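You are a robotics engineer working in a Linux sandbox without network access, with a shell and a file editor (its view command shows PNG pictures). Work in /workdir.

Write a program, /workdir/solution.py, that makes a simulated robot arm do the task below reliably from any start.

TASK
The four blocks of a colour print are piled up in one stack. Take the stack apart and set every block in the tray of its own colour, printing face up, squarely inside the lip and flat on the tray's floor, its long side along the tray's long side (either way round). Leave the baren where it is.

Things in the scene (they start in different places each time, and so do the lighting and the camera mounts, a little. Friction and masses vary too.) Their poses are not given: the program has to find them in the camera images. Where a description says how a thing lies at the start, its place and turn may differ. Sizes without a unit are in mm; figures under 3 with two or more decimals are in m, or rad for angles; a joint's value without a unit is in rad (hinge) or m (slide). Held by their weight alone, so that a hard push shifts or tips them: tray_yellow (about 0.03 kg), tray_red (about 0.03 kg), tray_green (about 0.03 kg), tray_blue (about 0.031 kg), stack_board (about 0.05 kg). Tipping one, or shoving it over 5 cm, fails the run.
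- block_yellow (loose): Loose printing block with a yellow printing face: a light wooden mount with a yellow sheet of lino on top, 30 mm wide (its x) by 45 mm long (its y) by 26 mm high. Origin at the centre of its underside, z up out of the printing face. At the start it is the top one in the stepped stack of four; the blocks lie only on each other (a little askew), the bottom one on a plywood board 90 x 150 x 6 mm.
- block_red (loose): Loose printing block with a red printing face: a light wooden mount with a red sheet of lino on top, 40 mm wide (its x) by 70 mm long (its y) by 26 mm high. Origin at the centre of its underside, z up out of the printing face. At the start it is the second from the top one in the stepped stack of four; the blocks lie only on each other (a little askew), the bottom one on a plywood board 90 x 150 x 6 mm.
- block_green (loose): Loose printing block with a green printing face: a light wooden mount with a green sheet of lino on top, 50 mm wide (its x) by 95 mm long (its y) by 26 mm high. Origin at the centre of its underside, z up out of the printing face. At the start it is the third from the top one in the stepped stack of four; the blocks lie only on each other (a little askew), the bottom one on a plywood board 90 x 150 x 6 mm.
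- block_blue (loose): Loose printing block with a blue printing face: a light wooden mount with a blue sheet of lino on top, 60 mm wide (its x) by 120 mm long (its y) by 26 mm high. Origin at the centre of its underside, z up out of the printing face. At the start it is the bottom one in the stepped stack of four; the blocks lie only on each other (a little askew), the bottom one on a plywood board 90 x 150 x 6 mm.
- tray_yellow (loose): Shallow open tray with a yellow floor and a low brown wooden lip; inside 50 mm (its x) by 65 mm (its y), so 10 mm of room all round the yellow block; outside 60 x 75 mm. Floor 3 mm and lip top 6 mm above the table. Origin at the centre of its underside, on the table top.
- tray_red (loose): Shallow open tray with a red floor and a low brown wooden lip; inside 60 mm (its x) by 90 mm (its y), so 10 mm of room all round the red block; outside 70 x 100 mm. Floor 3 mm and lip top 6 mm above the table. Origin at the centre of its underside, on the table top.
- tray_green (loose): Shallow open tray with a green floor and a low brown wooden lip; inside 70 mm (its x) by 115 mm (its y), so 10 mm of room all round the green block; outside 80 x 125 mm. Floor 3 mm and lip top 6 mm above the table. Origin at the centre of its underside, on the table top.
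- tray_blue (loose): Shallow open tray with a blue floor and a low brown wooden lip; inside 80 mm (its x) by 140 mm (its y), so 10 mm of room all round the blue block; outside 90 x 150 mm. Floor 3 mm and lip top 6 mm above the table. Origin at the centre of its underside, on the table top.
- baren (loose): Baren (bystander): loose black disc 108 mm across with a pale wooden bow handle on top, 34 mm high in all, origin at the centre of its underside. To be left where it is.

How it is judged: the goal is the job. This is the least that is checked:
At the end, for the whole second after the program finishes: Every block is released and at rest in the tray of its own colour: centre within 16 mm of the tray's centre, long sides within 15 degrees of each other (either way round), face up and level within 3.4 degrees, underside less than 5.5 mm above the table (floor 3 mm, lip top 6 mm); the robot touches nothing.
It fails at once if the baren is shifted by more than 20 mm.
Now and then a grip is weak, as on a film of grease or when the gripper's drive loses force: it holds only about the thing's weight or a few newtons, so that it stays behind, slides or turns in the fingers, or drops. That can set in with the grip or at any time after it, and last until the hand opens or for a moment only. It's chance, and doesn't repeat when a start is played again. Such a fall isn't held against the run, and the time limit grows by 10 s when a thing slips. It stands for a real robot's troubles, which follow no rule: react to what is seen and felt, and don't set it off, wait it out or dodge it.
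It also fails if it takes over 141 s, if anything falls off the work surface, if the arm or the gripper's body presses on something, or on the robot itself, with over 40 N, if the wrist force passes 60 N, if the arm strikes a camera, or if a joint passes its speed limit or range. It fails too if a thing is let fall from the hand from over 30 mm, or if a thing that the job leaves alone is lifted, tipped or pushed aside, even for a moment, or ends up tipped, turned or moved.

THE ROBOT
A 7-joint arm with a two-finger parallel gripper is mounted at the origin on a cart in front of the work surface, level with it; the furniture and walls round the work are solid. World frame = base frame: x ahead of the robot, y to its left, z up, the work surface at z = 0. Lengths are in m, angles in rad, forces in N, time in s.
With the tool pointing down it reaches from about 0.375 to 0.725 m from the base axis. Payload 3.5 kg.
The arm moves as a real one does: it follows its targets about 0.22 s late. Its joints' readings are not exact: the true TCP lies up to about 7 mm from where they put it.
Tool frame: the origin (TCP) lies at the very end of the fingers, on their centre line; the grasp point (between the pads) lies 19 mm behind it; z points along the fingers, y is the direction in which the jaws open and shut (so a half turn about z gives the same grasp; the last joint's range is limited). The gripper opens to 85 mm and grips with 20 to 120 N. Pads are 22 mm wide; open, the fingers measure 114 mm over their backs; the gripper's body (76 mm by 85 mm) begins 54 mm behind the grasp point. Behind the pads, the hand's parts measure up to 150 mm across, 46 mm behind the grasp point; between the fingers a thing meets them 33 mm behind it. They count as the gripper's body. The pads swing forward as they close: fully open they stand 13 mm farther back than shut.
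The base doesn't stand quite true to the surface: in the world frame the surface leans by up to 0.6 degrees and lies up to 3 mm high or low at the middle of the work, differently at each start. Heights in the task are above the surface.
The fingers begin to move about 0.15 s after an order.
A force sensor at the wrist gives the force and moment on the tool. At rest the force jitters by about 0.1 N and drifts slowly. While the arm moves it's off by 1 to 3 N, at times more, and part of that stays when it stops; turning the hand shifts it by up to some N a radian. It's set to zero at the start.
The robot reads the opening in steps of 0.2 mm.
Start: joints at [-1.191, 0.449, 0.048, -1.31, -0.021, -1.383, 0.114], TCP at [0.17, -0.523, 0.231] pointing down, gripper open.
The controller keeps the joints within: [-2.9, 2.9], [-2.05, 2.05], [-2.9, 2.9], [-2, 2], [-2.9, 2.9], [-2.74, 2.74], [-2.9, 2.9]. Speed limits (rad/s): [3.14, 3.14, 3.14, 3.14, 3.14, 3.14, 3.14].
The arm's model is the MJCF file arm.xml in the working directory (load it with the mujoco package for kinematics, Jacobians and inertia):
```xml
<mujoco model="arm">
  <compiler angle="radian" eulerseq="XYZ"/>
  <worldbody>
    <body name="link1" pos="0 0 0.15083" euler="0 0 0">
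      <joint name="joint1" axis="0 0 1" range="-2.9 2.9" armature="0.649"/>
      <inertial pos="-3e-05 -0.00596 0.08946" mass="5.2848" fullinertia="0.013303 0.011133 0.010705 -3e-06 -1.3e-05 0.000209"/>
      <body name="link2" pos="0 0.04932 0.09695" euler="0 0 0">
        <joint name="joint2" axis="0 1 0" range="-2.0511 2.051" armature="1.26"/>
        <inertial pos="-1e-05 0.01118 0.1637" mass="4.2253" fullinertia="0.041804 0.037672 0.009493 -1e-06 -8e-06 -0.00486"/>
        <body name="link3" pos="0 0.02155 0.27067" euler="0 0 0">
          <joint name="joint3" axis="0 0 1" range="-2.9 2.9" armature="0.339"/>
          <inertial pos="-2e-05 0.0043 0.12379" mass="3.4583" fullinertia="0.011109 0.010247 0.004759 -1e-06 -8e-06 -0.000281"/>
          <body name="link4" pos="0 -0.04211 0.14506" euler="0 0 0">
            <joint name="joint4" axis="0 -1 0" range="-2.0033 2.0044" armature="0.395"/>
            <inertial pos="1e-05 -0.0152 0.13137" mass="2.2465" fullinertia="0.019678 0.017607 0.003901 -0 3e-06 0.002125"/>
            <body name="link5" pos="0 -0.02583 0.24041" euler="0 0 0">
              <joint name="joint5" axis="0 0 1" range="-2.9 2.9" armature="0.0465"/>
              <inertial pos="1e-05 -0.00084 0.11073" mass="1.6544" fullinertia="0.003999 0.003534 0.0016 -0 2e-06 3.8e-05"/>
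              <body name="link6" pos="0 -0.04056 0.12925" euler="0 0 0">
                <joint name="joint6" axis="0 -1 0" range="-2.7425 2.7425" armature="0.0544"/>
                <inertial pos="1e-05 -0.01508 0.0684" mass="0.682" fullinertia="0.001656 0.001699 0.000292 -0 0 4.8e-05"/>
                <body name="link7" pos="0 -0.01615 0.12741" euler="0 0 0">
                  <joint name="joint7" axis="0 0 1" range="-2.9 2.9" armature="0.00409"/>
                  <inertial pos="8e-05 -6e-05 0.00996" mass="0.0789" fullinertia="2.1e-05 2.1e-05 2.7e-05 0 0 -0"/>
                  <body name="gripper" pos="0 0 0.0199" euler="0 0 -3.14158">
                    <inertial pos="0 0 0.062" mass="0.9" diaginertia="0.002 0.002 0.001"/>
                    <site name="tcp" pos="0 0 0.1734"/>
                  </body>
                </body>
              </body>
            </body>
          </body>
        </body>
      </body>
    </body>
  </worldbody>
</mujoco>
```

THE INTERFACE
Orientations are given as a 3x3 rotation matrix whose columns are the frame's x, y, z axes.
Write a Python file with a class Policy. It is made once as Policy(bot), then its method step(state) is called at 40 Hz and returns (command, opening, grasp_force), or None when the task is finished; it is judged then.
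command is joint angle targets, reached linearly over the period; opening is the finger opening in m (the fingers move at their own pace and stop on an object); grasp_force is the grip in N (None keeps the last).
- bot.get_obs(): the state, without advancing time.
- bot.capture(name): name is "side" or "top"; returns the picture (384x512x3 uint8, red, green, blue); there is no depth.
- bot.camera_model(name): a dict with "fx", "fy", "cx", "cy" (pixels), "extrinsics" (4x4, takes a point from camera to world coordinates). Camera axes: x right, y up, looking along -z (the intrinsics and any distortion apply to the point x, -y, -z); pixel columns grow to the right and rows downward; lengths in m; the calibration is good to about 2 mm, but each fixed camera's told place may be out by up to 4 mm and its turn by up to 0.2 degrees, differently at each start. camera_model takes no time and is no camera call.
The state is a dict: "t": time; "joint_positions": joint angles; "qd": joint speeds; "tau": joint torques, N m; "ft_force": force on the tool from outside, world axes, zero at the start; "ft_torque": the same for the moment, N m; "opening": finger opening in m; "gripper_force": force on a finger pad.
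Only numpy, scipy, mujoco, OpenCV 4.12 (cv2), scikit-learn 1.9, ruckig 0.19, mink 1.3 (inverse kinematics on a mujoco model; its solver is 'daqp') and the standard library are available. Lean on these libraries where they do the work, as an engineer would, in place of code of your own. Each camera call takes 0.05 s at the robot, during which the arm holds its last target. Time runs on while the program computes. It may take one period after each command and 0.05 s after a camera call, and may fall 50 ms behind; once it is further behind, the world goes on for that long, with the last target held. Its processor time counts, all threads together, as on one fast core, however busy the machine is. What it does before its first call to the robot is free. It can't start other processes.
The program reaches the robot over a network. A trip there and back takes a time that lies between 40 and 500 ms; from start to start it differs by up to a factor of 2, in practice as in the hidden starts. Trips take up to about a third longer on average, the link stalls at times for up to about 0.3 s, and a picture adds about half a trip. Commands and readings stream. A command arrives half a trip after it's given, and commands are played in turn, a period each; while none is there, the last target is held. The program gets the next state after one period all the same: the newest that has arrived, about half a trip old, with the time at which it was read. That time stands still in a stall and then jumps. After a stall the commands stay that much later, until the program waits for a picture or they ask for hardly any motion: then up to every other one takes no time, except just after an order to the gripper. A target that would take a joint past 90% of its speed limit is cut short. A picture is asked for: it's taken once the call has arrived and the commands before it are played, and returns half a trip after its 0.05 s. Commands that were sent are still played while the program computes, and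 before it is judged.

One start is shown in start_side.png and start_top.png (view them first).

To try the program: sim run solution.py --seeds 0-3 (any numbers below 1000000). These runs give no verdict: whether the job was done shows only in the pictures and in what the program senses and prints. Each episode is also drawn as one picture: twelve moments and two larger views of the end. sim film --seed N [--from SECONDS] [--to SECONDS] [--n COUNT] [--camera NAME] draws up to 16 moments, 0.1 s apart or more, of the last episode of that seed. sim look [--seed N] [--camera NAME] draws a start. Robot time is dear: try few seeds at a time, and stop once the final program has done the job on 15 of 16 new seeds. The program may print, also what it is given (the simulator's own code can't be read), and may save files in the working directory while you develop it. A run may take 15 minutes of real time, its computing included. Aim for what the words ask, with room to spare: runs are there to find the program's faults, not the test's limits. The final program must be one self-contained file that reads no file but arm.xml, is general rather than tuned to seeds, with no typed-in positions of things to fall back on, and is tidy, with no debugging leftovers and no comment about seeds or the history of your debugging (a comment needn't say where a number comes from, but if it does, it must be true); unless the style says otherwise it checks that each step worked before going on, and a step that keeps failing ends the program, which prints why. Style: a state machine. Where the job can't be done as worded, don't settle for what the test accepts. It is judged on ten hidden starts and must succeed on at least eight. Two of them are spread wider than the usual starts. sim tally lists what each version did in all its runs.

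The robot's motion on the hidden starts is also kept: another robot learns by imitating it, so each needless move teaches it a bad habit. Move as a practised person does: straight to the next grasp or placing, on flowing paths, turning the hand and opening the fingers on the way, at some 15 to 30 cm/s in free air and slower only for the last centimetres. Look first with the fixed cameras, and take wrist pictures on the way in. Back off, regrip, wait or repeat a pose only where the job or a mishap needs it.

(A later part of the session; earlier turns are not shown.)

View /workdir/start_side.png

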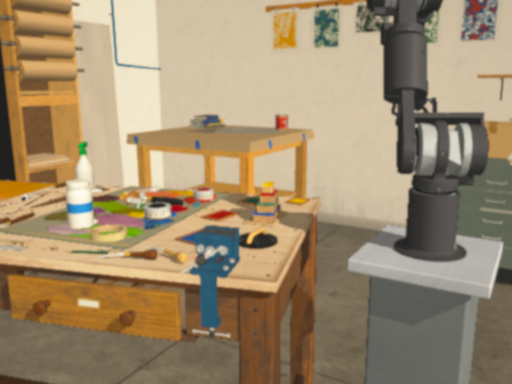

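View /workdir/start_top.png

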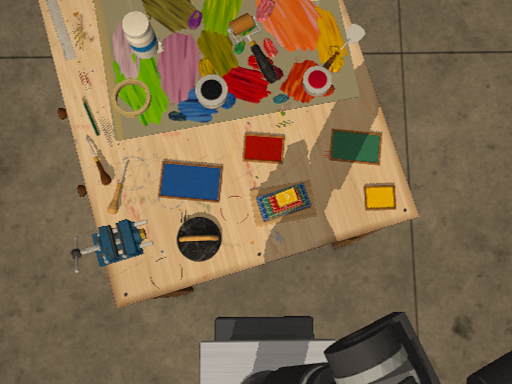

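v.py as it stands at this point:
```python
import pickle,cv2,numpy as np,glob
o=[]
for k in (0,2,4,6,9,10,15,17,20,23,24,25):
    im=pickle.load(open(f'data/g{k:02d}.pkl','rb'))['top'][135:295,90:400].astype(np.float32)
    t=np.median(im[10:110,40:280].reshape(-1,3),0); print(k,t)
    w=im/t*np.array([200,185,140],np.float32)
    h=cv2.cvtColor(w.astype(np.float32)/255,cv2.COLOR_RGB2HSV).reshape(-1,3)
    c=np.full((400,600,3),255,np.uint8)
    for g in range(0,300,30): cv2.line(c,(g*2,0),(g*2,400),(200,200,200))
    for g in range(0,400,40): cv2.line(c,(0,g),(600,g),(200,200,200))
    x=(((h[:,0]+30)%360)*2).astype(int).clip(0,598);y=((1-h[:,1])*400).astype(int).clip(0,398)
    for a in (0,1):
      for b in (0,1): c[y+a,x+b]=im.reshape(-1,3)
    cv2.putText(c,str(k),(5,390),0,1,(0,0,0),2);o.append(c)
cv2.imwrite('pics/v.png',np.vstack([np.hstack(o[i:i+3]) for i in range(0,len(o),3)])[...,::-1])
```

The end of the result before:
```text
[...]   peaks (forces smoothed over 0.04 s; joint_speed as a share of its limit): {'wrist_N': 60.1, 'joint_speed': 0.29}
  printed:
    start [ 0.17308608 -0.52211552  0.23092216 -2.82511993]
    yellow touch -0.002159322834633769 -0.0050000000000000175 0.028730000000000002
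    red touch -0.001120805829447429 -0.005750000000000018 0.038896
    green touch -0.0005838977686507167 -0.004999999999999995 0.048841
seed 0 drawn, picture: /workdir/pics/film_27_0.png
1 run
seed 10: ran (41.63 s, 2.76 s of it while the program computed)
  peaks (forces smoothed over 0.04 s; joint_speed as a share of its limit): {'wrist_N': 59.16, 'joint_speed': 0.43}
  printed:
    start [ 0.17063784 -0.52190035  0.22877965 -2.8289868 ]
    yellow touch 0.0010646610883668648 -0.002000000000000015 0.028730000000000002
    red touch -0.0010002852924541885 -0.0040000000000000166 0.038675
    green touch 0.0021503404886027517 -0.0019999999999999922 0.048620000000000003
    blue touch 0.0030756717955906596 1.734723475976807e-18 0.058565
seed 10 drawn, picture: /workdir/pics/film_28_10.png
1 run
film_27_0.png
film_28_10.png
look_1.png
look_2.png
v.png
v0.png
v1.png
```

```bash
cd /workdir; cat > v.py <<'E'
import pickle,cv2,numpy as np,sys
np.set_printoptions(precision=1,suppress=True,linewidth=200)
d=pickle.load(open('data/p00.pkl','rb'))
P=d['pics']
o=[np.hstack([cv2.resize(p['top'][100:300,90:430],None,fx=1.8,fy=1.8,interpolation=cv2.INTER_CUBIC),cv2.resize(p['side'][140:260,190:310],None,fx=3,fy=3,interpolation=cv2.INTER_CUBIC)]) for p in P[1:] if 'pre' not in p['tag'] or 'yel' in p['tag']]
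cv2.imwrite('pics/v.png',np.vstack([np.hstack(o[i:i+2]) for i in range(0,len(o),2)])[...,::-1])
for l in d['log'][110:420:2]: print(f"{l['t']:.2f}",l['cmd'][:3]*1e3,l['tcp'][:3]*1e3,l['ft_force'],l['ft_torque']*100,f"{l['oc']*1e3:.0f} {l['opening']*1e3:.1f} {l['gripper_force']:.1f}")
E
python3 v.py
```

View /workdir/pics/v.png

View /workdir/pics/film_28_10.png

```text
Traceback (most recent call last):
  File "/workdir/v.py", line 6, in <module>
    cv2.imwrite('pics/v.png',np.vstack([np.hstack(o[i:i+2]) for i in range(0,len(o),2)])[...,::-1])
                             ~~~~~~~~~^^^^^^^^^^^^^^^^^^^^^^^^^^^^^^^^^^^^^^^^^^^^^^^^^^
ValueError: all the input array dimensions except for the concatenation axis must match exactly, but along dimension 1, the array at index 0 has size 1944 and the array at index 4 has size 972
```

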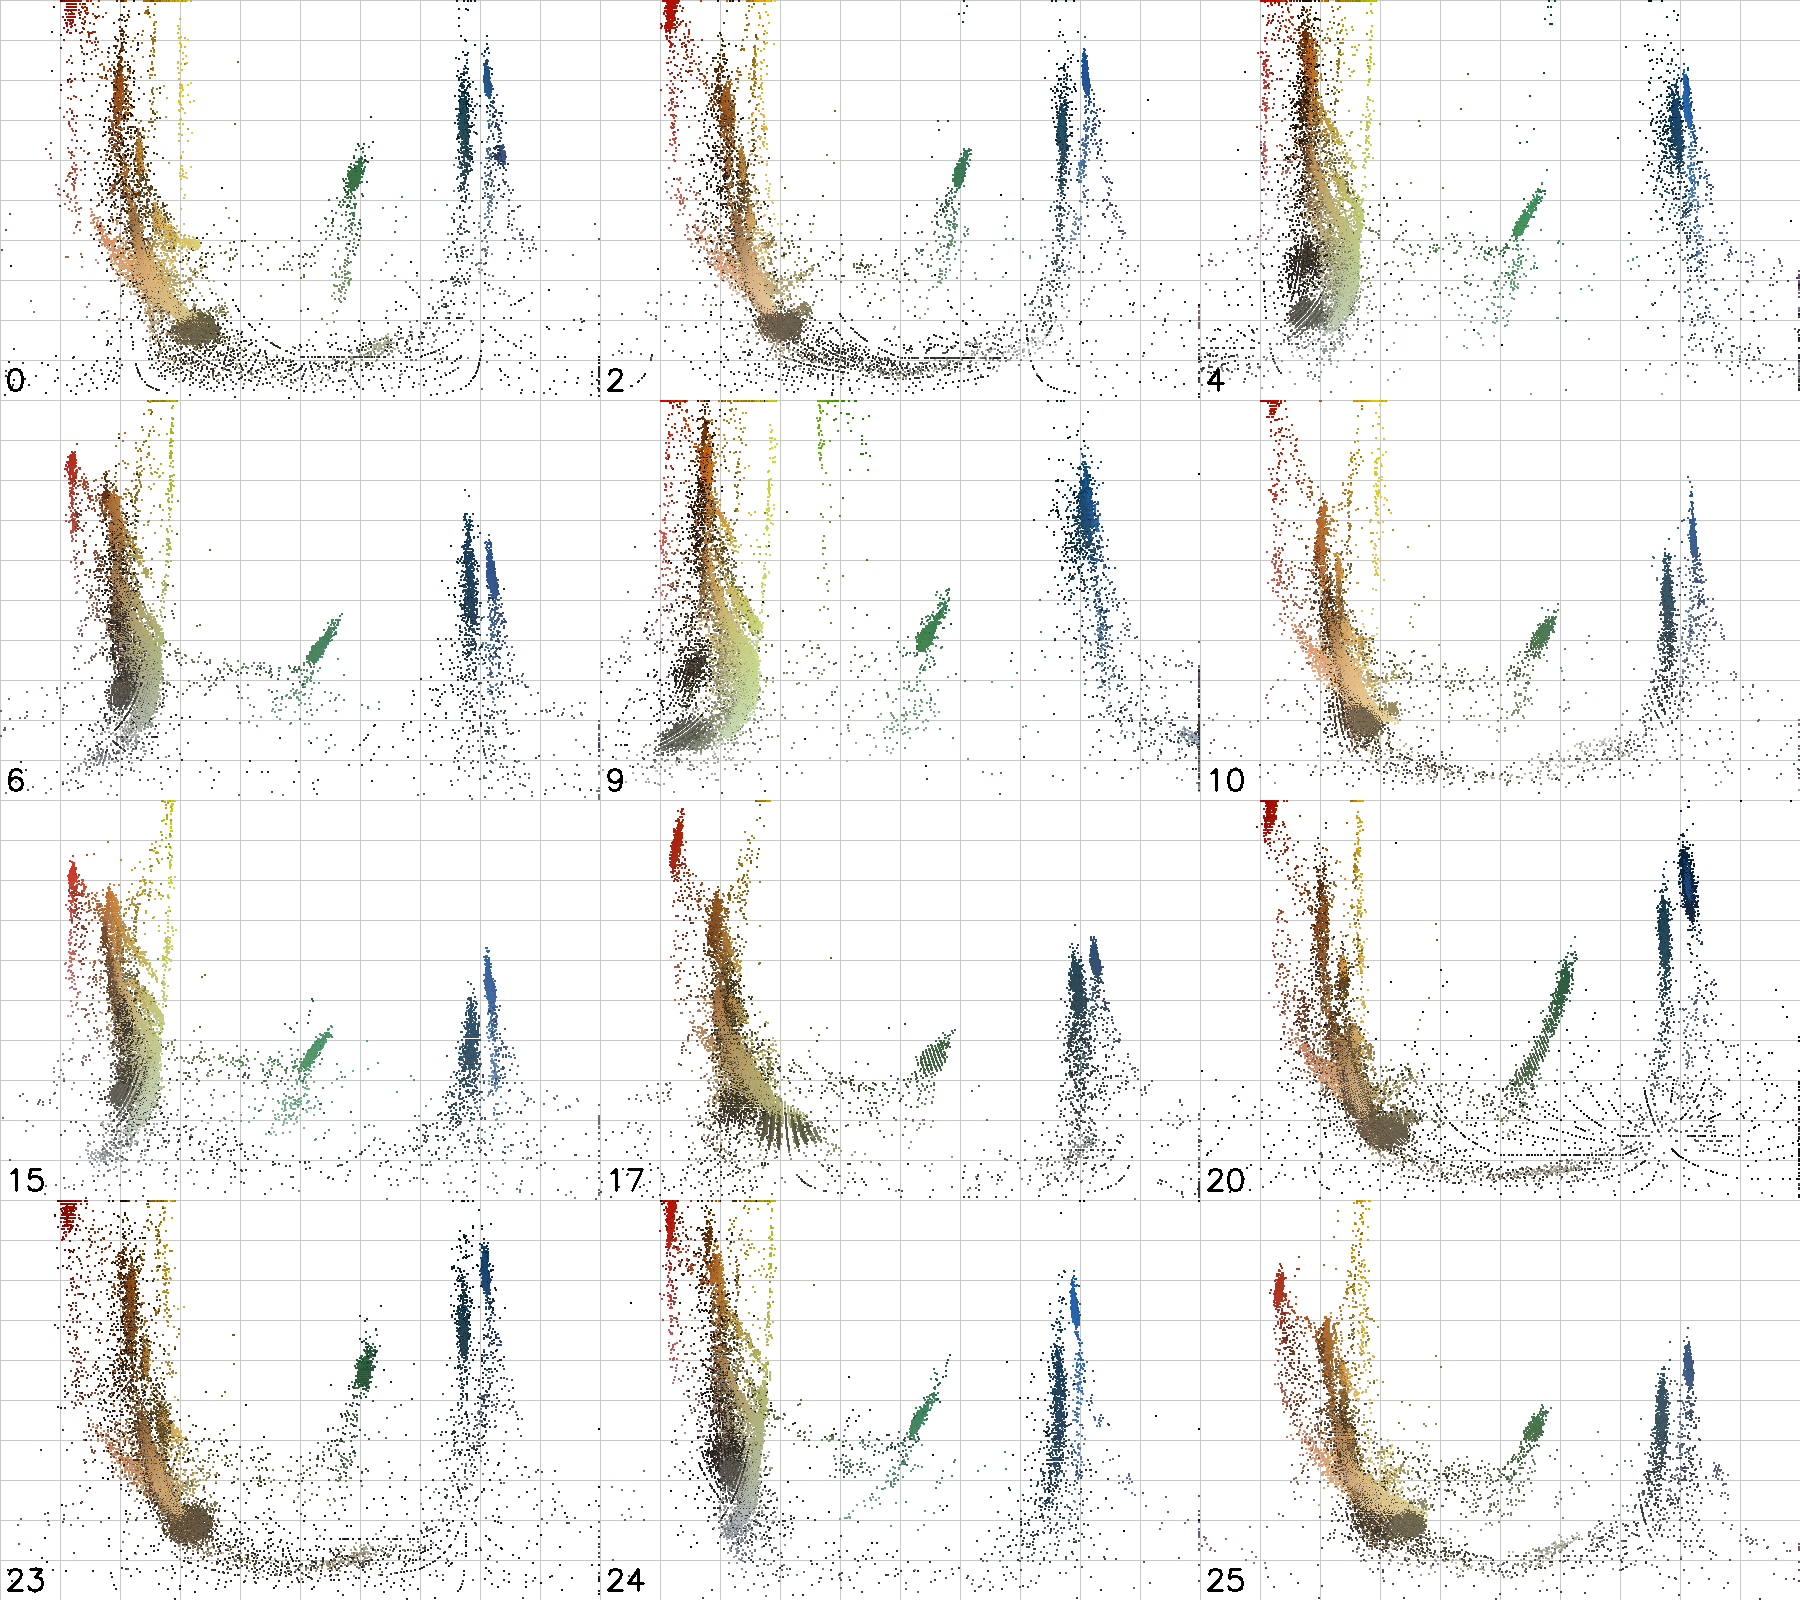

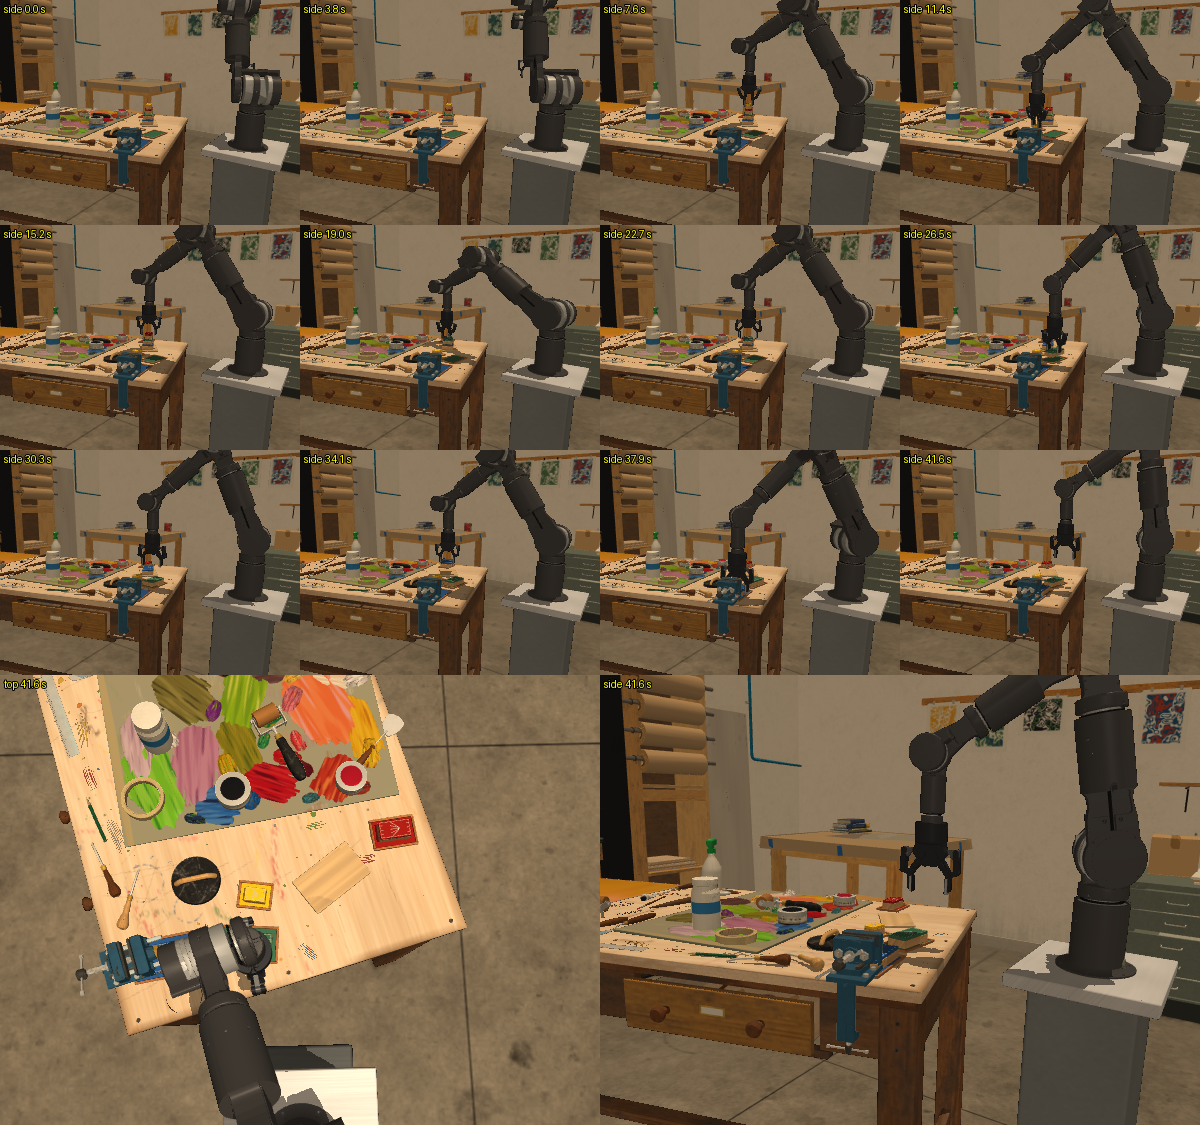

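```bash
cd /workdir; sed -i 's/^cv2.imwrite/o+=[o[0]*0]*(len(o)%2)\ncv2.imwrite/; s/of//' v.py; sed -i 's/range(0,len(o),2)/range(0,len(o),2)/' v.py; python3 v.py
```

View /workdir/pics/v.png

```text
5.68 [554.3 -79.7 107.6] [ 526.6 -111.9  185.7] [ 0.5 -0.   0. ] [ 4.6 -2.4  1.7] 66 66.1 0.0
5.73 [554.3 -79.7 103. ] [ 533.9 -104.2  178.3] [0.9 0.8 0.1] [ 4.6 -6.  -0. ] 66 66.1 0.0
5.78 [554.3 -79.7  99.4] [539.3 -97.5 170.8] [ 0.7  0.6 -0.7] [ 3.6 -3.7  3.1] 66 66.1 0.0
5.83 [554.3 -79.7  96.9] [543.1 -92.9 164.6] [ 0.2 -0.4 -0.3] [ 5.7 -4.4  2.4] 66 66.1 0.0
5.88 [554.3 -79.7  95.3] [547.9 -88.1 156.3] [ 0.1  1.1 -0.3] [ 3.2 -1.8 -0.1] 66 66.1 0.0
5.93 [554.3 -79.7  94.7] [551.1 -85.3 149.3] [0.4 0.6 0.6] [ 1.8 -3.2  2.2] 66 66.1 0.0
5.98 [554.3 -79.7  94.6] [552.9 -83.2 141.9] [-0.3  0.9  0.3] [ 2.  -3.  -0.3] 66 66.1 0.0
6.03 [554.3 -79.7  94.6] [554.1 -81.8 134.6] [0.3 0.9 0.3] [ 2.5 -1.2  0.1] 66 66.1 0.0
6.08 [554.3 -79.7  94.6] [554.8 -80.8 127.6] [-0.2  0.4  0.1] [-0.6 -0.8  0.7] 66 66.1 0.0
6.13 [554.3 -79.7  94.6] [555.1 -80.3 121. ] [-0.2 -0.4 -0.7] [ 0.8 -1.8 -0.2] 66 66.1 0.0
6.18 [554.3 -79.7  94.6] [555.1 -80.1 115.1] [-0.6 -0.8 -0.5] [ 2.4 -0.4  0.3] 66 66.1 0.0
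6.23 [554.3 -79.7  94.6] [555. -80. 110.] [-0.4 -0.5 -0.4] [ 0.8 -1.6 -1.4] 66 66.1 0.0
6.28 [554.3 -79.7  94.6] [554.9 -80.  105.7] [ 0.2 -0.7 -0.8] [ 0.3 -0.3  1.8] 66 66.1 0.0
6.33 [554.3 -79.7  94.6] [554.8 -79.9 102.4] [ 0.   0.1 -0.8] [ 0.   0.4 -0.8] 66 66.1 0.0
6.38 [554.3 -79.7  94.6] [554.7 -79.9 100.4] [ 0.3 -0.1 -0.8] [-0.6 -1.3  0.5] 66 66.1 0.0
6.43 [554.3 -79.7  94.6] [554.6 -79.9  98.3] [-0.3 -0.3  0.1] [ 0.8  1.2 -1. ] 0 66.1 0.0
6.75 [554.3 -79.7  94.6] [554.5 -79.8  95. ] [0.1 0.1 0.2] [-0.6 -1.   1.8] 0 66.1 0.0
6.80 [554.3 -79.7  94.6] [554.4 -79.8  94.9] [ 0.  -0.2  0. ] [-0.1 -0.2  1.6] 0 66.1 0.0
6.85 [554.3 -79.7  94.6] [554.4 -79.8  94.8] [-0.2 -0.1  0.2] [-1.4 -1.2  1.2] 0 66.1 0.0
6.90 [554.3 -79.7  94.6] [554.4 -79.8  94.8] [-0.3 -0.2  0.1] [-0.4 -0.9  1. ] 0 66.1 0.0
6.94 [554.3 -79.7  94.6] [554.4 -79.8  94.7] [ 0.1 -0.2  0. ] [-0.1 -0.   0.1] 0 61.4 0.0
6.94 [554.3 -79.7  94.6] [554.4 -79.8  94.7] [ 0.1 -0.2  0. ] [-0.1 -0.   0.1] 0 61.4 0.0
7.05 [554.3 -79.7  94.6] [554.4 -79.8  94.7] [-0.1  0.1  0.1] [ 0.5  0.2 -0.5] 0 45.3 0.0
7.09 [554.3 -79.7  94.6] [554.3 -79.8  94.7] [-0.1 -0.1  0. ] [0.7 0.6 0.2] 0 39.1 0.0
7.15 [554.3 -79.7  94.6] [554.3 -79.8  94.6] [ 0.2  0.1 -0.2] [ 1.   1.9 -1.6] 0 30.3 0.1
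7.20 [554.3 -79.7  94.6] [554.4 -79.8  94.8] [ 0.1  1.2 15.3] [22.1 -1.7 -0.2] 0 28.7 43.0
7.25 [554.3 -79.7  94.6] [554.4 -79.8  94.8] [0.1 0.2 7.2] [ 7.3 -4.9  0.8] 0 28.7 42.0
7.30 [554.3 -79.7  94.6] [554.4 -79.8  94.8] [-0.1  0.7  9.5] [15.2  1.1 -1.8] 0 28.7 42.2
7.35 [554.3 -79.7  94.6] [554.4 -79.8  94.8] [0.1 0.7 9.7] [13.3 -0.6  0.3] 0 28.7 42.2
7.40 [554.3 -79.7  94.6] [554.4 -79.8  94.8] [0.1 0.8 9.5] [14.8 -1.8 -0.2] 0 28.7 42.2
7.45 [554.3 -79.7  94.6] [554.4 -79.8  94.8] [0.1 0.6 9.6] [16.  -0.6 -0.9] 0 28.7 42.2
7.50 [554.3 -79.7  94.6] [554.4 -79.8  94.8] [0.1 0.5 9.6] [15.  -1.4  0.4] 0 28.7 42.2
7.55 [554.3 -79.7  94.6] [554.4 -79.8  94.8] [0.2 0.6 9.5] [15.8 -0.4  1.2] 0 28.7 42.2
7.59 [554.3 -79.7  94.6] [554.4 -79.8  94.8] [0.  0.9 9.4] [15.8 -3.3  0.4] 0 28.7 42.2
7.65 [554.3 -79.7  94.6] [554.4 -79.8  94.8] [0.  0.8 9.4] [16.1 -0.5  0.4] 0 28.7 42.2
7.70 [554.3 -79.7  94.6] [554.4 -79.8  94.8] [0.  0.6 9.4] [15.3 -1.7  0.4] 0 28.7 42.2
8.03 [554.3 -79.7  94.7] [554.4 -79.8  94.8] [0.1 0.7 9.5] [15.5  0.3  0.7] 0 28.7 42.2
8.07 [554.3 -79.7  95.6] [554.4 -79.8  94.8] [0.2 0.6 9.2] [15.5 -1.  -0.1] 0 28.7 42.2
8.12 [554.3 -79.7  98. ] [554.4 -79.8  94.8] [0.1 0.8 9.6] [15.3 -0.4 -0.7] 0 28.7 42.2
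8.17 [554.3 -79.7 102.1] [554.4 -79.8  94.8] [0.  0.7 9.7] [15.3  0.1  0.6] 0 28.7 42.2
8.22 [554.3 -79.7 107.2] [554.4 -79.8  94.8] [-0.1  0.7  9.5] [15.9 -0.6  0.2] 0 28.7 42.2
8.27 [554.3 -79.6 112.7] [554.4 -79.8  94.8] [0.1 0.9 9.4] [14.8 -1.7  1.1] 0 28.7 42.2
8.32 [554.1 -78.9 117.8] [554.3 -79.8  94.9] [ 1.7 -0.1  4. ] [ -1.1 -23.    0.1] 0 28.7 41.6
8.37 [553.8 -77.  121.7] [552.8 -79.7  95.3] [-0.4 -0.1 -1.3] [ 0.6  1.4 -0.1] 0 28.7 41.2
8.42 [553.  -73.3 123.8] [551.5 -79.6  97.6] [-0.8  0.1 -1. ] [ 0.3 -0.   1.5] 0 28.7 41.2
8.47 [551.9 -67.6 124.5] [551.3 -79.6 101.6] [-0.  -0.1 -0.5] [-0.3 -0.1 -1.4] 0 28.7 41.2
8.52 [550.3 -59.9 124.6] [552.  -79.4 106.2] [ 0.4 -0.3 -0.4] [-1.8 -2.8  0.3] 0 28.7 41.2
8.57 [548.4 -50.3 124.6] [552.6 -79.1 110.8] [-0.1 -0.6 -0.2] [-0.9 -1.9  0.8] 0 28.7 41.2
8.62 [546.1 -38.9 124.6] [552.9 -78.6 114.7] [-0.3 -0.1  0.8] [-0.6 -1.6  1.6] 0 28.7 41.2
8.67 [543.5 -26.  124.3] [552.8 -76.3 117.8] [-0.4 -0.9  0.2] [-2.5  0.8 -0.4] 0 28.7 41.2
8.71 [540.7 -12.5 123.3] [552.7 -72.5 120.2] [-0.2 -0.2 -0.1] [-2.4  0.9 -0.3] 0 28.7 41.2
8.77 [538.    1.2 121.3] [552.7 -65.5 122.4] [-0.3 -1.  -0.7] [-3.9 -2.2 -1. ] 0 28.7 41.2
8.82 [535.2  14.9 118.3] [551.5 -57.6 123.4] [ 0.1 -0.6 -1.1] [-6.1 -1.4  0.6] 0 28.7 41.2
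8.87 [532.4  28.6 114.3] [549.3 -48.3 123.9] [-0.8 -0.4 -0.7] [-1.9 -1.8 -0.2] 0 28.7 41.2
8.92 [529.8  41.9 109.3] [547.3 -37.6 123.9] [-1.1  0.  -1.2] [-2.5 -1.5  1.7] 0 28.7 41.2
8.97 [527.3  54.  103.3] [545.2 -25.9 123.3] [-0.7 -0.1 -0.9] [-1.2 -2.4  2.2] 0 28.7 41.2
9.02 [525.2  64.6  96.4] [543.  -13.5 121.9] [-0.3  0.4  0.3] [-0.7 -1.  -0.2] 0 28.7 41.2
9.07 [523.4  73.1  89. ] [540.7  -0.6 119.8] [-0.5 -0.6  0. ] [1.2 0.8 0.5] 0 28.7 41.2
9.12 [522.1  79.8  81.5] [538.2  12.5 116.7] [ 0.4 -0.3  0.4] [ 1.7 -0.3 -0.2] 0 28.7 41.2
9.17 [521.2  84.4  74. ] [535.8  25.7 112.8] [0.4 0.8 0.1] [ 0.3 -1.5 -0.4] 0 28.7 41.2
9.21 [520.6  87.1  66.5] [533.8  36.9 109.6] [-0.4  0.1 -0.2] [-0.4 -0.7  0.8] 0 28.7 41.2
9.27 [520.4  88.4  59. ] [531.3  50.4 104. ] [-0.3 -0.8 -0.1] [-0.4 -1.   1. ] 0 28.7 41.2
9.32 [520.3  88.7  51.5] [529.2  60.   98. ] [-0.3  0.1 -1.7] [ 5.9  2.4 -0. ] 0 28.7 41.2
9.37 [520.3  88.7  44.5] [527.4  68.   91.5] [-0.5  0.5 -0.4] [ 3.9 -1.6  2.1] 0 28.7 41.2
9.42 [520.3  88.7  38.3] [525.9  74.4  84.6] [-0.6  0.1  0.1] [ 5.7  1.8 -2. ] 0 28.7 41.2
9.47 [520.3  88.7  33.1] [524.8  79.3  77.5] [-0.4 -0.1 -0.9] [ 4.5 -0.5  0.6] 0 28.7 41.2
9.51 [520.3  88.7  28.9] [524.   82.2  71.5] [-0.3 -0.  -0.4] [ 3.   0.6 -0.6] 0 28.7 41.2
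9.57 [520.3  88.7  25.7] [523.3  85.1  63.1] [-0.6  0.1 -0.4] [ 2.1 -0.4  0.3] 0 28.7 41.2
9.62 [520.3  88.7  23.6] [522.8  86.7  56.3] [-0.5  0.4 -0.5] [2.4 0.  0.4] 0 28.7 41.2
9.66 [520.3  88.7  22.3] [522.5  87.5  50.9] [ 0.1  0.6 -0.3] [ 2.5  0.1 -0.2] 0 28.7 41.2
9.71 [520.3  88.7  21.7] [522.1  88.1  44.7] [-0.3  0.  -0.6] [ 1.9 -0.9  0.3] 0 28.7 41.2
9.77 [520.3  88.7  21.3] [521.6  88.4  38.3] [-0.3 -0.3 -0.6] [-0.1 -2.   0.3] 0 28.7 41.2
9.82 [520.3  88.7  20.8] [521.2  88.5  33.9] [-0.8  0.  -0.6] [-0.4  0.6  0.2] 0 28.7 41.2
9.87 [520.3  88.7  20.3] [521.   88.5  30.4] [-0.3  0.1 -0.4] [-0.1 -1.9  0.1] 0 28.7 41.2
9.91 [520.3  88.7  19.8] [520.8  88.5  28.1] [ 0.2 -0.3 -0.7] [-0.3 -1.8  1.1] 0 28.7 41.2
9.97 [520.3  88.7  19.3] [520.7  88.5  25.7] [-0.2 -0.2 -0.5] [-0.2  0.  -0.4] 0 28.7 41.2
10.02 [520.3  88.7  18.8] [520.6  88.5  24.2] [-0.5  0.1 -0.7] [-0.1 -0.9  0.7] 0 28.7 41.2
10.07 [520.3  88.7  18.3] [520.6  88.5  23. ] [-0.2 -0.2 -0.3] [ 0.6  0.2 -0.1] 0 28.7 41.2
10.12 [520.3  88.7  17.8] [520.5  88.5  22.1] [-0.3 -0.1 -0.2] [ 0.6 -1.5 -0. ] 0 28.7 41.2
10.17 [520.3  88.7  17.3] [520.5  88.5  21.2] [-0.2 -0.2 -0.2] [-0.9 -1.   0.9] 0 28.7 41.2
10.21 [520.3  88.7  16.8] [520.5  88.5  20.6] [-0.1  0.1 -0.4] [-0.9 -1.4  1. ] 0 28.7 41.2
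10.27 [520.3  88.7  16.3] [520.4  88.5  19.9] [-0.3 -0.1 -0.3] [-1.7  0.8  0.1] 0 28.7 41.2
10.32 [520.3  88.7  15.8] [520.4  88.5  19.2] [-0.2  0.  -0.3] [ 0.8 -1.3 -0. ] 0 28.7 41.2
10.37 [520.3  88.7  15.3] [520.4  88.5  18.7] [ 0.3 -0.  -0.5] [ 1.3 -0.5 -0.6] 0 28.7 41.2
10.42 [520.3  88.7  14.8] [520.4  88.5  18.1] [ 0.1  0.1 -0.4] [ 0.  -0.9  1.3] 0 28.7 41.2
10.47 [520.3  88.7  14.3] [520.3  88.5  17.6] [-0.2 -0.2 -0.2] [-0.6 -0.3  0.9] 0 28.7 41.2
10.52 [520.3  88.7  13.8] [520.3  88.5  17. ] [-0.  -0.  -0.5] [ 0.4 -1.2 -0.4] 0 28.7 41.2
10.57 [520.3  88.7  13.3] [520.3  88.5  16.5] [-0.   0.  -0.8] [-0.5 -0.8 -0.1] 0 28.7 41.2
10.62 [520.3  88.7  12.8] [520.3  88.5  16. ] [-0.1  0.1 -0.6] [-0.5 -0.9 -0.9] 0 28.7 41.2
10.67 [520.3  88.7  12.3] [520.3  88.5  15.5] [-0.3  0.  -0.5] [2.  0.4 0.8] 0 28.7 41.2
10.72 [520.3  88.7  11.8] [520.3  88.5  15. ] [-0.2 -0.1 -0.5] [ 1.5 -0.3 -1.4] 0 28.7 41.2
10.77 [520.3  88.7  11.6] [520.3  88.5  14.7] [-0.5  0.6  5.7] [12.7  1.6 -0.7] 0 28.7 41.8
10.82 [520.3  88.7  11.6] [520.3  88.5  14.6] [-1.5  1.  11.6] [19.2 20.1 -1.6] 0 28.7 42.5
10.87 [520.3  88.7  11.6] [520.3  88.5  14.6] [-3.4  0.8 16.4] [17.  55.8 -3.7] 0 28.7 43.0
10.92 [520.3  88.7  11.6] [520.4  88.4  14.5] [-4.3  0.6 20.5] [12.6 76.9 -3.5] 0 28.7 43.4
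10.97 [520.3  88.7  11.6] [520.5  88.4  14.5] [-4.8  0.6 23. ] [ 7.5 90.8 -3. ] 0 28.7 43.7
11.01 [520.3  88.7  11.6] [520.6  88.4  14.5] [-5.1  0.3 24.4] [ 7.1 96.9 -2.6] 0 28.7 43.9
11.07 [520.3  88.7  11.6] [520.8  88.4  14.5] [-5.4  0.2 25.8] [  5.  100.4  -2.2] 0 28.7 44.0
11.11 [520.3  88.7  11.6] [520.9  88.4  14.5] [-5.5  0.2 26.7] [  4.8 101.6  -2.1] 0 28.7 44.1
11.12 [520.3  88.7  11.6] [520.9  88.4  14.5] [-5.4  0.1 26.9] [  3.6 103.8  -2.8] 0 28.7 44.1
11.12 [520.3  88.7  11.6] [520.9  88.4  14.5] [-5.4  0.1 26.9] [  3.6 103.8  -2.8] 0 28.7 44.1
11.12 [520.3  88.7  11.6] [520.9  88.4  14.5] [-5.4  0.1 26.9] [  3.6 103.8  -2.8] 48 28.7 44.1
11.71 [520.3  88.7  11.6] [521.   88.4  14.5] [-5.8  0.1 28.1] [  1.6 111.1  -2.1] 48 28.7 44.3
11.76 [520.3  88.7  11.6] [521.   88.4  14.5] [-5.8 -0.1 28.1] [  1.9 111.2  -3.5] 48 28.7 44.3
11.80 [520.3  88.7  11.6] [521.   88.4  14.5] [-5.7  0.1 28.1] [  3.2 111.6  -2.7] 48 28.7 44.3
11.86 [520.3  88.7  11.6] [521.   88.4  14.5] [-5.6  0.  28.3] [  0.7 110.3  -2.8] 48 28.7 44.3
11.91 [520.3  88.7  11.6] [521.6  88.7  13.1] [-0.1  0.1 -0.7] [ 0.6 -1.3  0.7] 48 34.5 0.0
11.96 [520.3  88.7  11.6] [521.6  88.8  12.1] [ 0.   0.1 -0.2] [ 1.4 -0.5 -1.5] 48 42.0 0.0
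12.01 [520.3  88.7  11.6] [521.3  88.7  11.8] [ 0.3  0.2 -0.1] [-2.  -0.4 -1. ] 48 47.5 0.0
12.07 [520.3  88.7  11.6] [521.2  88.7  11.6] [ 0.2  0.3 -0.2] [-0.1 -0.7  1.1] 48 48.0 0.0
12.12 [520.3  88.7  11.6] [521.2  88.7  11.5] [0.2 0.2 0.1] [-1.1 -1.2 -1.4] 48 48.0 0.0
12.17 [520.3  88.7  11.6] [521.2  88.7  11.5] [0.3 0.1 0.1] [-0.3 -1.6 -1.3] 48 48.0 0.0
12.21 [520.3  88.7  11.6] [521.   88.7  11.5] [-0.1 -0.2 -0. ] [-1.6  1.4  0.5] 48 48.0 0.0
12.26 [520.3  88.7  11.6] [520.9  88.8  11.5] [0.2 0.1 0.1] [1.2 0.1 0. ] 48 48.0 0.0
12.31 [520.3  88.7  12. ] [520.7  88.8  11.5] [-0.2 -0.2 -0.1] [ 0.8 -0.9 -0.4] 48 48.0 0.0
12.37 [520.3  88.7  13.6] [520.6  88.8  11.5] [ 0.4 -0.1  0.1] [-0.4 -1.2 -2.5] 48 48.0 0.0
12.41 [520.3  88.7  16.9] [520.5  88.8  11.5] [ 0.1 -0.2  0.2] [ 0.5 -2.   0.7] 48 48.0 0.0
12.46 [520.3  88.7  22.6] [520.4  88.8  11.5] [-0.1 -0.2  0.2] [ 3.   0.5 -0.8] 48 48.0 0.0
12.51 [520.3  88.7  30.3] [520.1  88.7  11.5] [-0.2 -0.3  0.2] [ 2.1 -1.  -1.1] 48 48.0 0.0
12.56 [520.3  88.7  39.5] [519.5  88.6  11.5] [-0.2 -0.1 -0.1] [ 0.7 -1.   0.5] 48 48.0 0.0
12.61 [520.3  88.7  49.4] [518.5  88.3  12.2] [ 0.1  0.3 -0.9] [ 0.6 -1.3 -0.7] 76 48.0 0.0
12.66 [520.4  88.3  59.4] [517.5  88.1  14.9] [ 0.  -0.4 -1.4] [0.1 0.1 0. ] 76 48.0 0.0
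12.70 [520.6  87.1  69.4] [517.1  87.9  18.7] [ 0.2 -0.4 -0.9] [ 0.8 -0.   0.4] 76 48.0 0.0
12.76 [521.2  84.3  79.4] [517.3  88.   26.1] [-0.1 -0.1 -0.1] [ 1.3  1.4 -0.9] 76 48.0 0.0
12.81 [522.2  79.6  89.2] [518.2  88.2  33.8] [ 0.9  0.1 -0.2] [ 0.6 -2.2 -0. ] 76 48.0 0.0
12.86 [523.5  73.   98.3] [518.7  88.4  42.1] [ 0.3 -0.2 -0.2] [ 1.2 -1.   0.2] 76 52.6 0.0
12.91 [525.3  64.3 105.8] [519.1  88.1  50.8] [1.2 0.2 0.6] [ 2.8  1.1 -0.9] 76 59.9 0.0
12.96 [527.5  53.8 111.2] [519.6  86.9  59.9] [0.5 0.5 0.6] [ 4.1 -1.6 -0.4] 76 67.0 0.0
12.96 [530.   41.6 114.3] [519.6  86.9  59.9] [0.5 0.5 0.6] [ 4.1 -1.6 -0.4] 76 67.0 0.0
12.96 [532.7  28.3 115.7] [519.6  86.9  59.9] [0.5 0.5 0.6] [ 4.1 -1.6 -0.4] 76 67.0 0.0
13.11 [535.5  14.6 116. ] [522.6  75.9  86.6] [-0.  -0.3  0.7] [-0.3 -1.1 -1.7] 76 76.0 0.0
13.16 [538.3   0.9 116. ] [523.7  71.1  93.2] [-0.5  0.4  0.3] [-2.  -0.9 -1.6] 76 76.0 0.0
13.20 [541.1 -12.8 116. ] [524.3  67.4  97.3] [-0.6  0.2  0.5] [-1.2  0.1  0.8] 76 76.0 0.0
13.26 [543.9 -26.4 116. ] [525.   62.4 101.9] [ 0.7  0.3 -0.5] [-0.5  1.7 -1.9] 76 76.0 0.0
13.31 [546.5 -39.3 116. ] [525.9  57.9 105.3] [-0.3  2.2  0.5] [13.4  2.   0.6] 76 76.0 0.0
13.36 [548.9 -50.9 116. ] [527.7  49.9 108.2] [-0.4  0.8  0.6] [ 3.7  0.4 -0.3] 76 76.0 0.0
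13.41 [550.9 -60.7 116. ] [529.8  40.2 110.5] [-0.2  0.5  0.4] [ 2.7 -0.4 -0.3] 76 76.0 0.0
13.46 [552.5 -68.5 115.7] [532.4  29.3 112.9] [ 0.3 -0.3  0.5] [ 3.2  1.3 -0.1] 76 76.0 0.0
13.51 [553.7 -74.4 114.7] [535.2  17.6 114.8] [-0.3  0.3  0.7] [ 2.8 -1.1  0.2] 76 76.0 0.0
13.56 [554.5 -78.3 112.7] [537.9   5.2 115.8] [ 0.5 -0.1 -0.4] [ 2.2 -0.8 -0.1] 76 76.0 0.0
13.61 [554.9 -80.4 109.7] [540.6  -7.4 116.4] [ 0.  -0.8  0.1] [-1.2 -2.1  0. ] 76 76.0 0.0
13.66 [555.1 -81.2 105.7] [543.1 -19.8 116.7] [ 0.5 -0.2 -0.2] [-0.8 -0.9 -0.2] 76 76.0 0.0
13.71 [555.1 -81.3 100.7] [545.4 -31.9 116.9] [-0.2 -0.3  0.1] [-0.1 -2.2 -1.2] 76 76.0 0.0
13.76 [555.1 -81.3  95. ] [547.4 -43.8 116.9] [-0.1 -0.4  0.1] [ 0.7 -2.8  0.4] 76 76.0 0.0
13.81 [555.1 -81.3  89. ] [549.1 -54.4 116.7] [-0.6 -2.2 -0.1] [-12.   -0.7   2.3] 76 76.0 0.0
13.86 [555.1 -81.3  83.2] [550.6 -61.4 115.8] [ 0.1 -0.9 -0.8] [-4.4 -1.8 -1. ] 76 76.0 0.0
13.91 [555.1 -81.3  78.1] [552.1 -67.6 114.5] [ 0.6 -1.   0.7] [-7.3 -1.1  0.4] 76 76.0 0.0
13.96 [555.1 -81.3  74.1] [552.9 -72.2 112.3] [-0.4 -0.2 -0.1] [-1.6 -1.2  1.1] 76 76.0 0.0
14.01 [555.1 -81.3  71. ] [553.5 -75.5 109.4] [-0.7 -0.3 -0.5] [-3.5  0.2 -0.7] 76 76.0 0.0
14.06 [555.1 -81.3  69. ] [554.1 -77.7 106.1] [-0.7 -0.4  0.1] [-0.6 -1.1 -0.5] 76 76.0 0.0
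14.11 [555.1 -81.3  67.9] [555.1 -79.  101.9] [ 0.1 -0.4  0.8] [-0.7 -1.8  0.4] 76 76.0 0.0
14.16 [555.1 -81.3  67.6] [555.7 -79.8  96.7] [ 0.  -0.6 -0.1] [ 0.6 -2.  -1. ] 76 76.0 0.0
14.21 [555.1 -81.3  67.6] [555.7 -80.1  91.3] [-0.1 -0.5 -0.6] [-0.7  1.   0.3] 76 76.0 0.0
14.26 [555.1 -81.3  67.6] [555.6 -80.3  86.2] [-0.1 -0.  -0.4] [ 0.5 -1.7 -0.8] 76 76.0 0.0
14.31 [555.1 -81.3  67.6] [555.5 -80.4  81.6] [-0.2  0.8  0.3] [ 0.9  0.1 -0.1] 76 76.0 0.0
```

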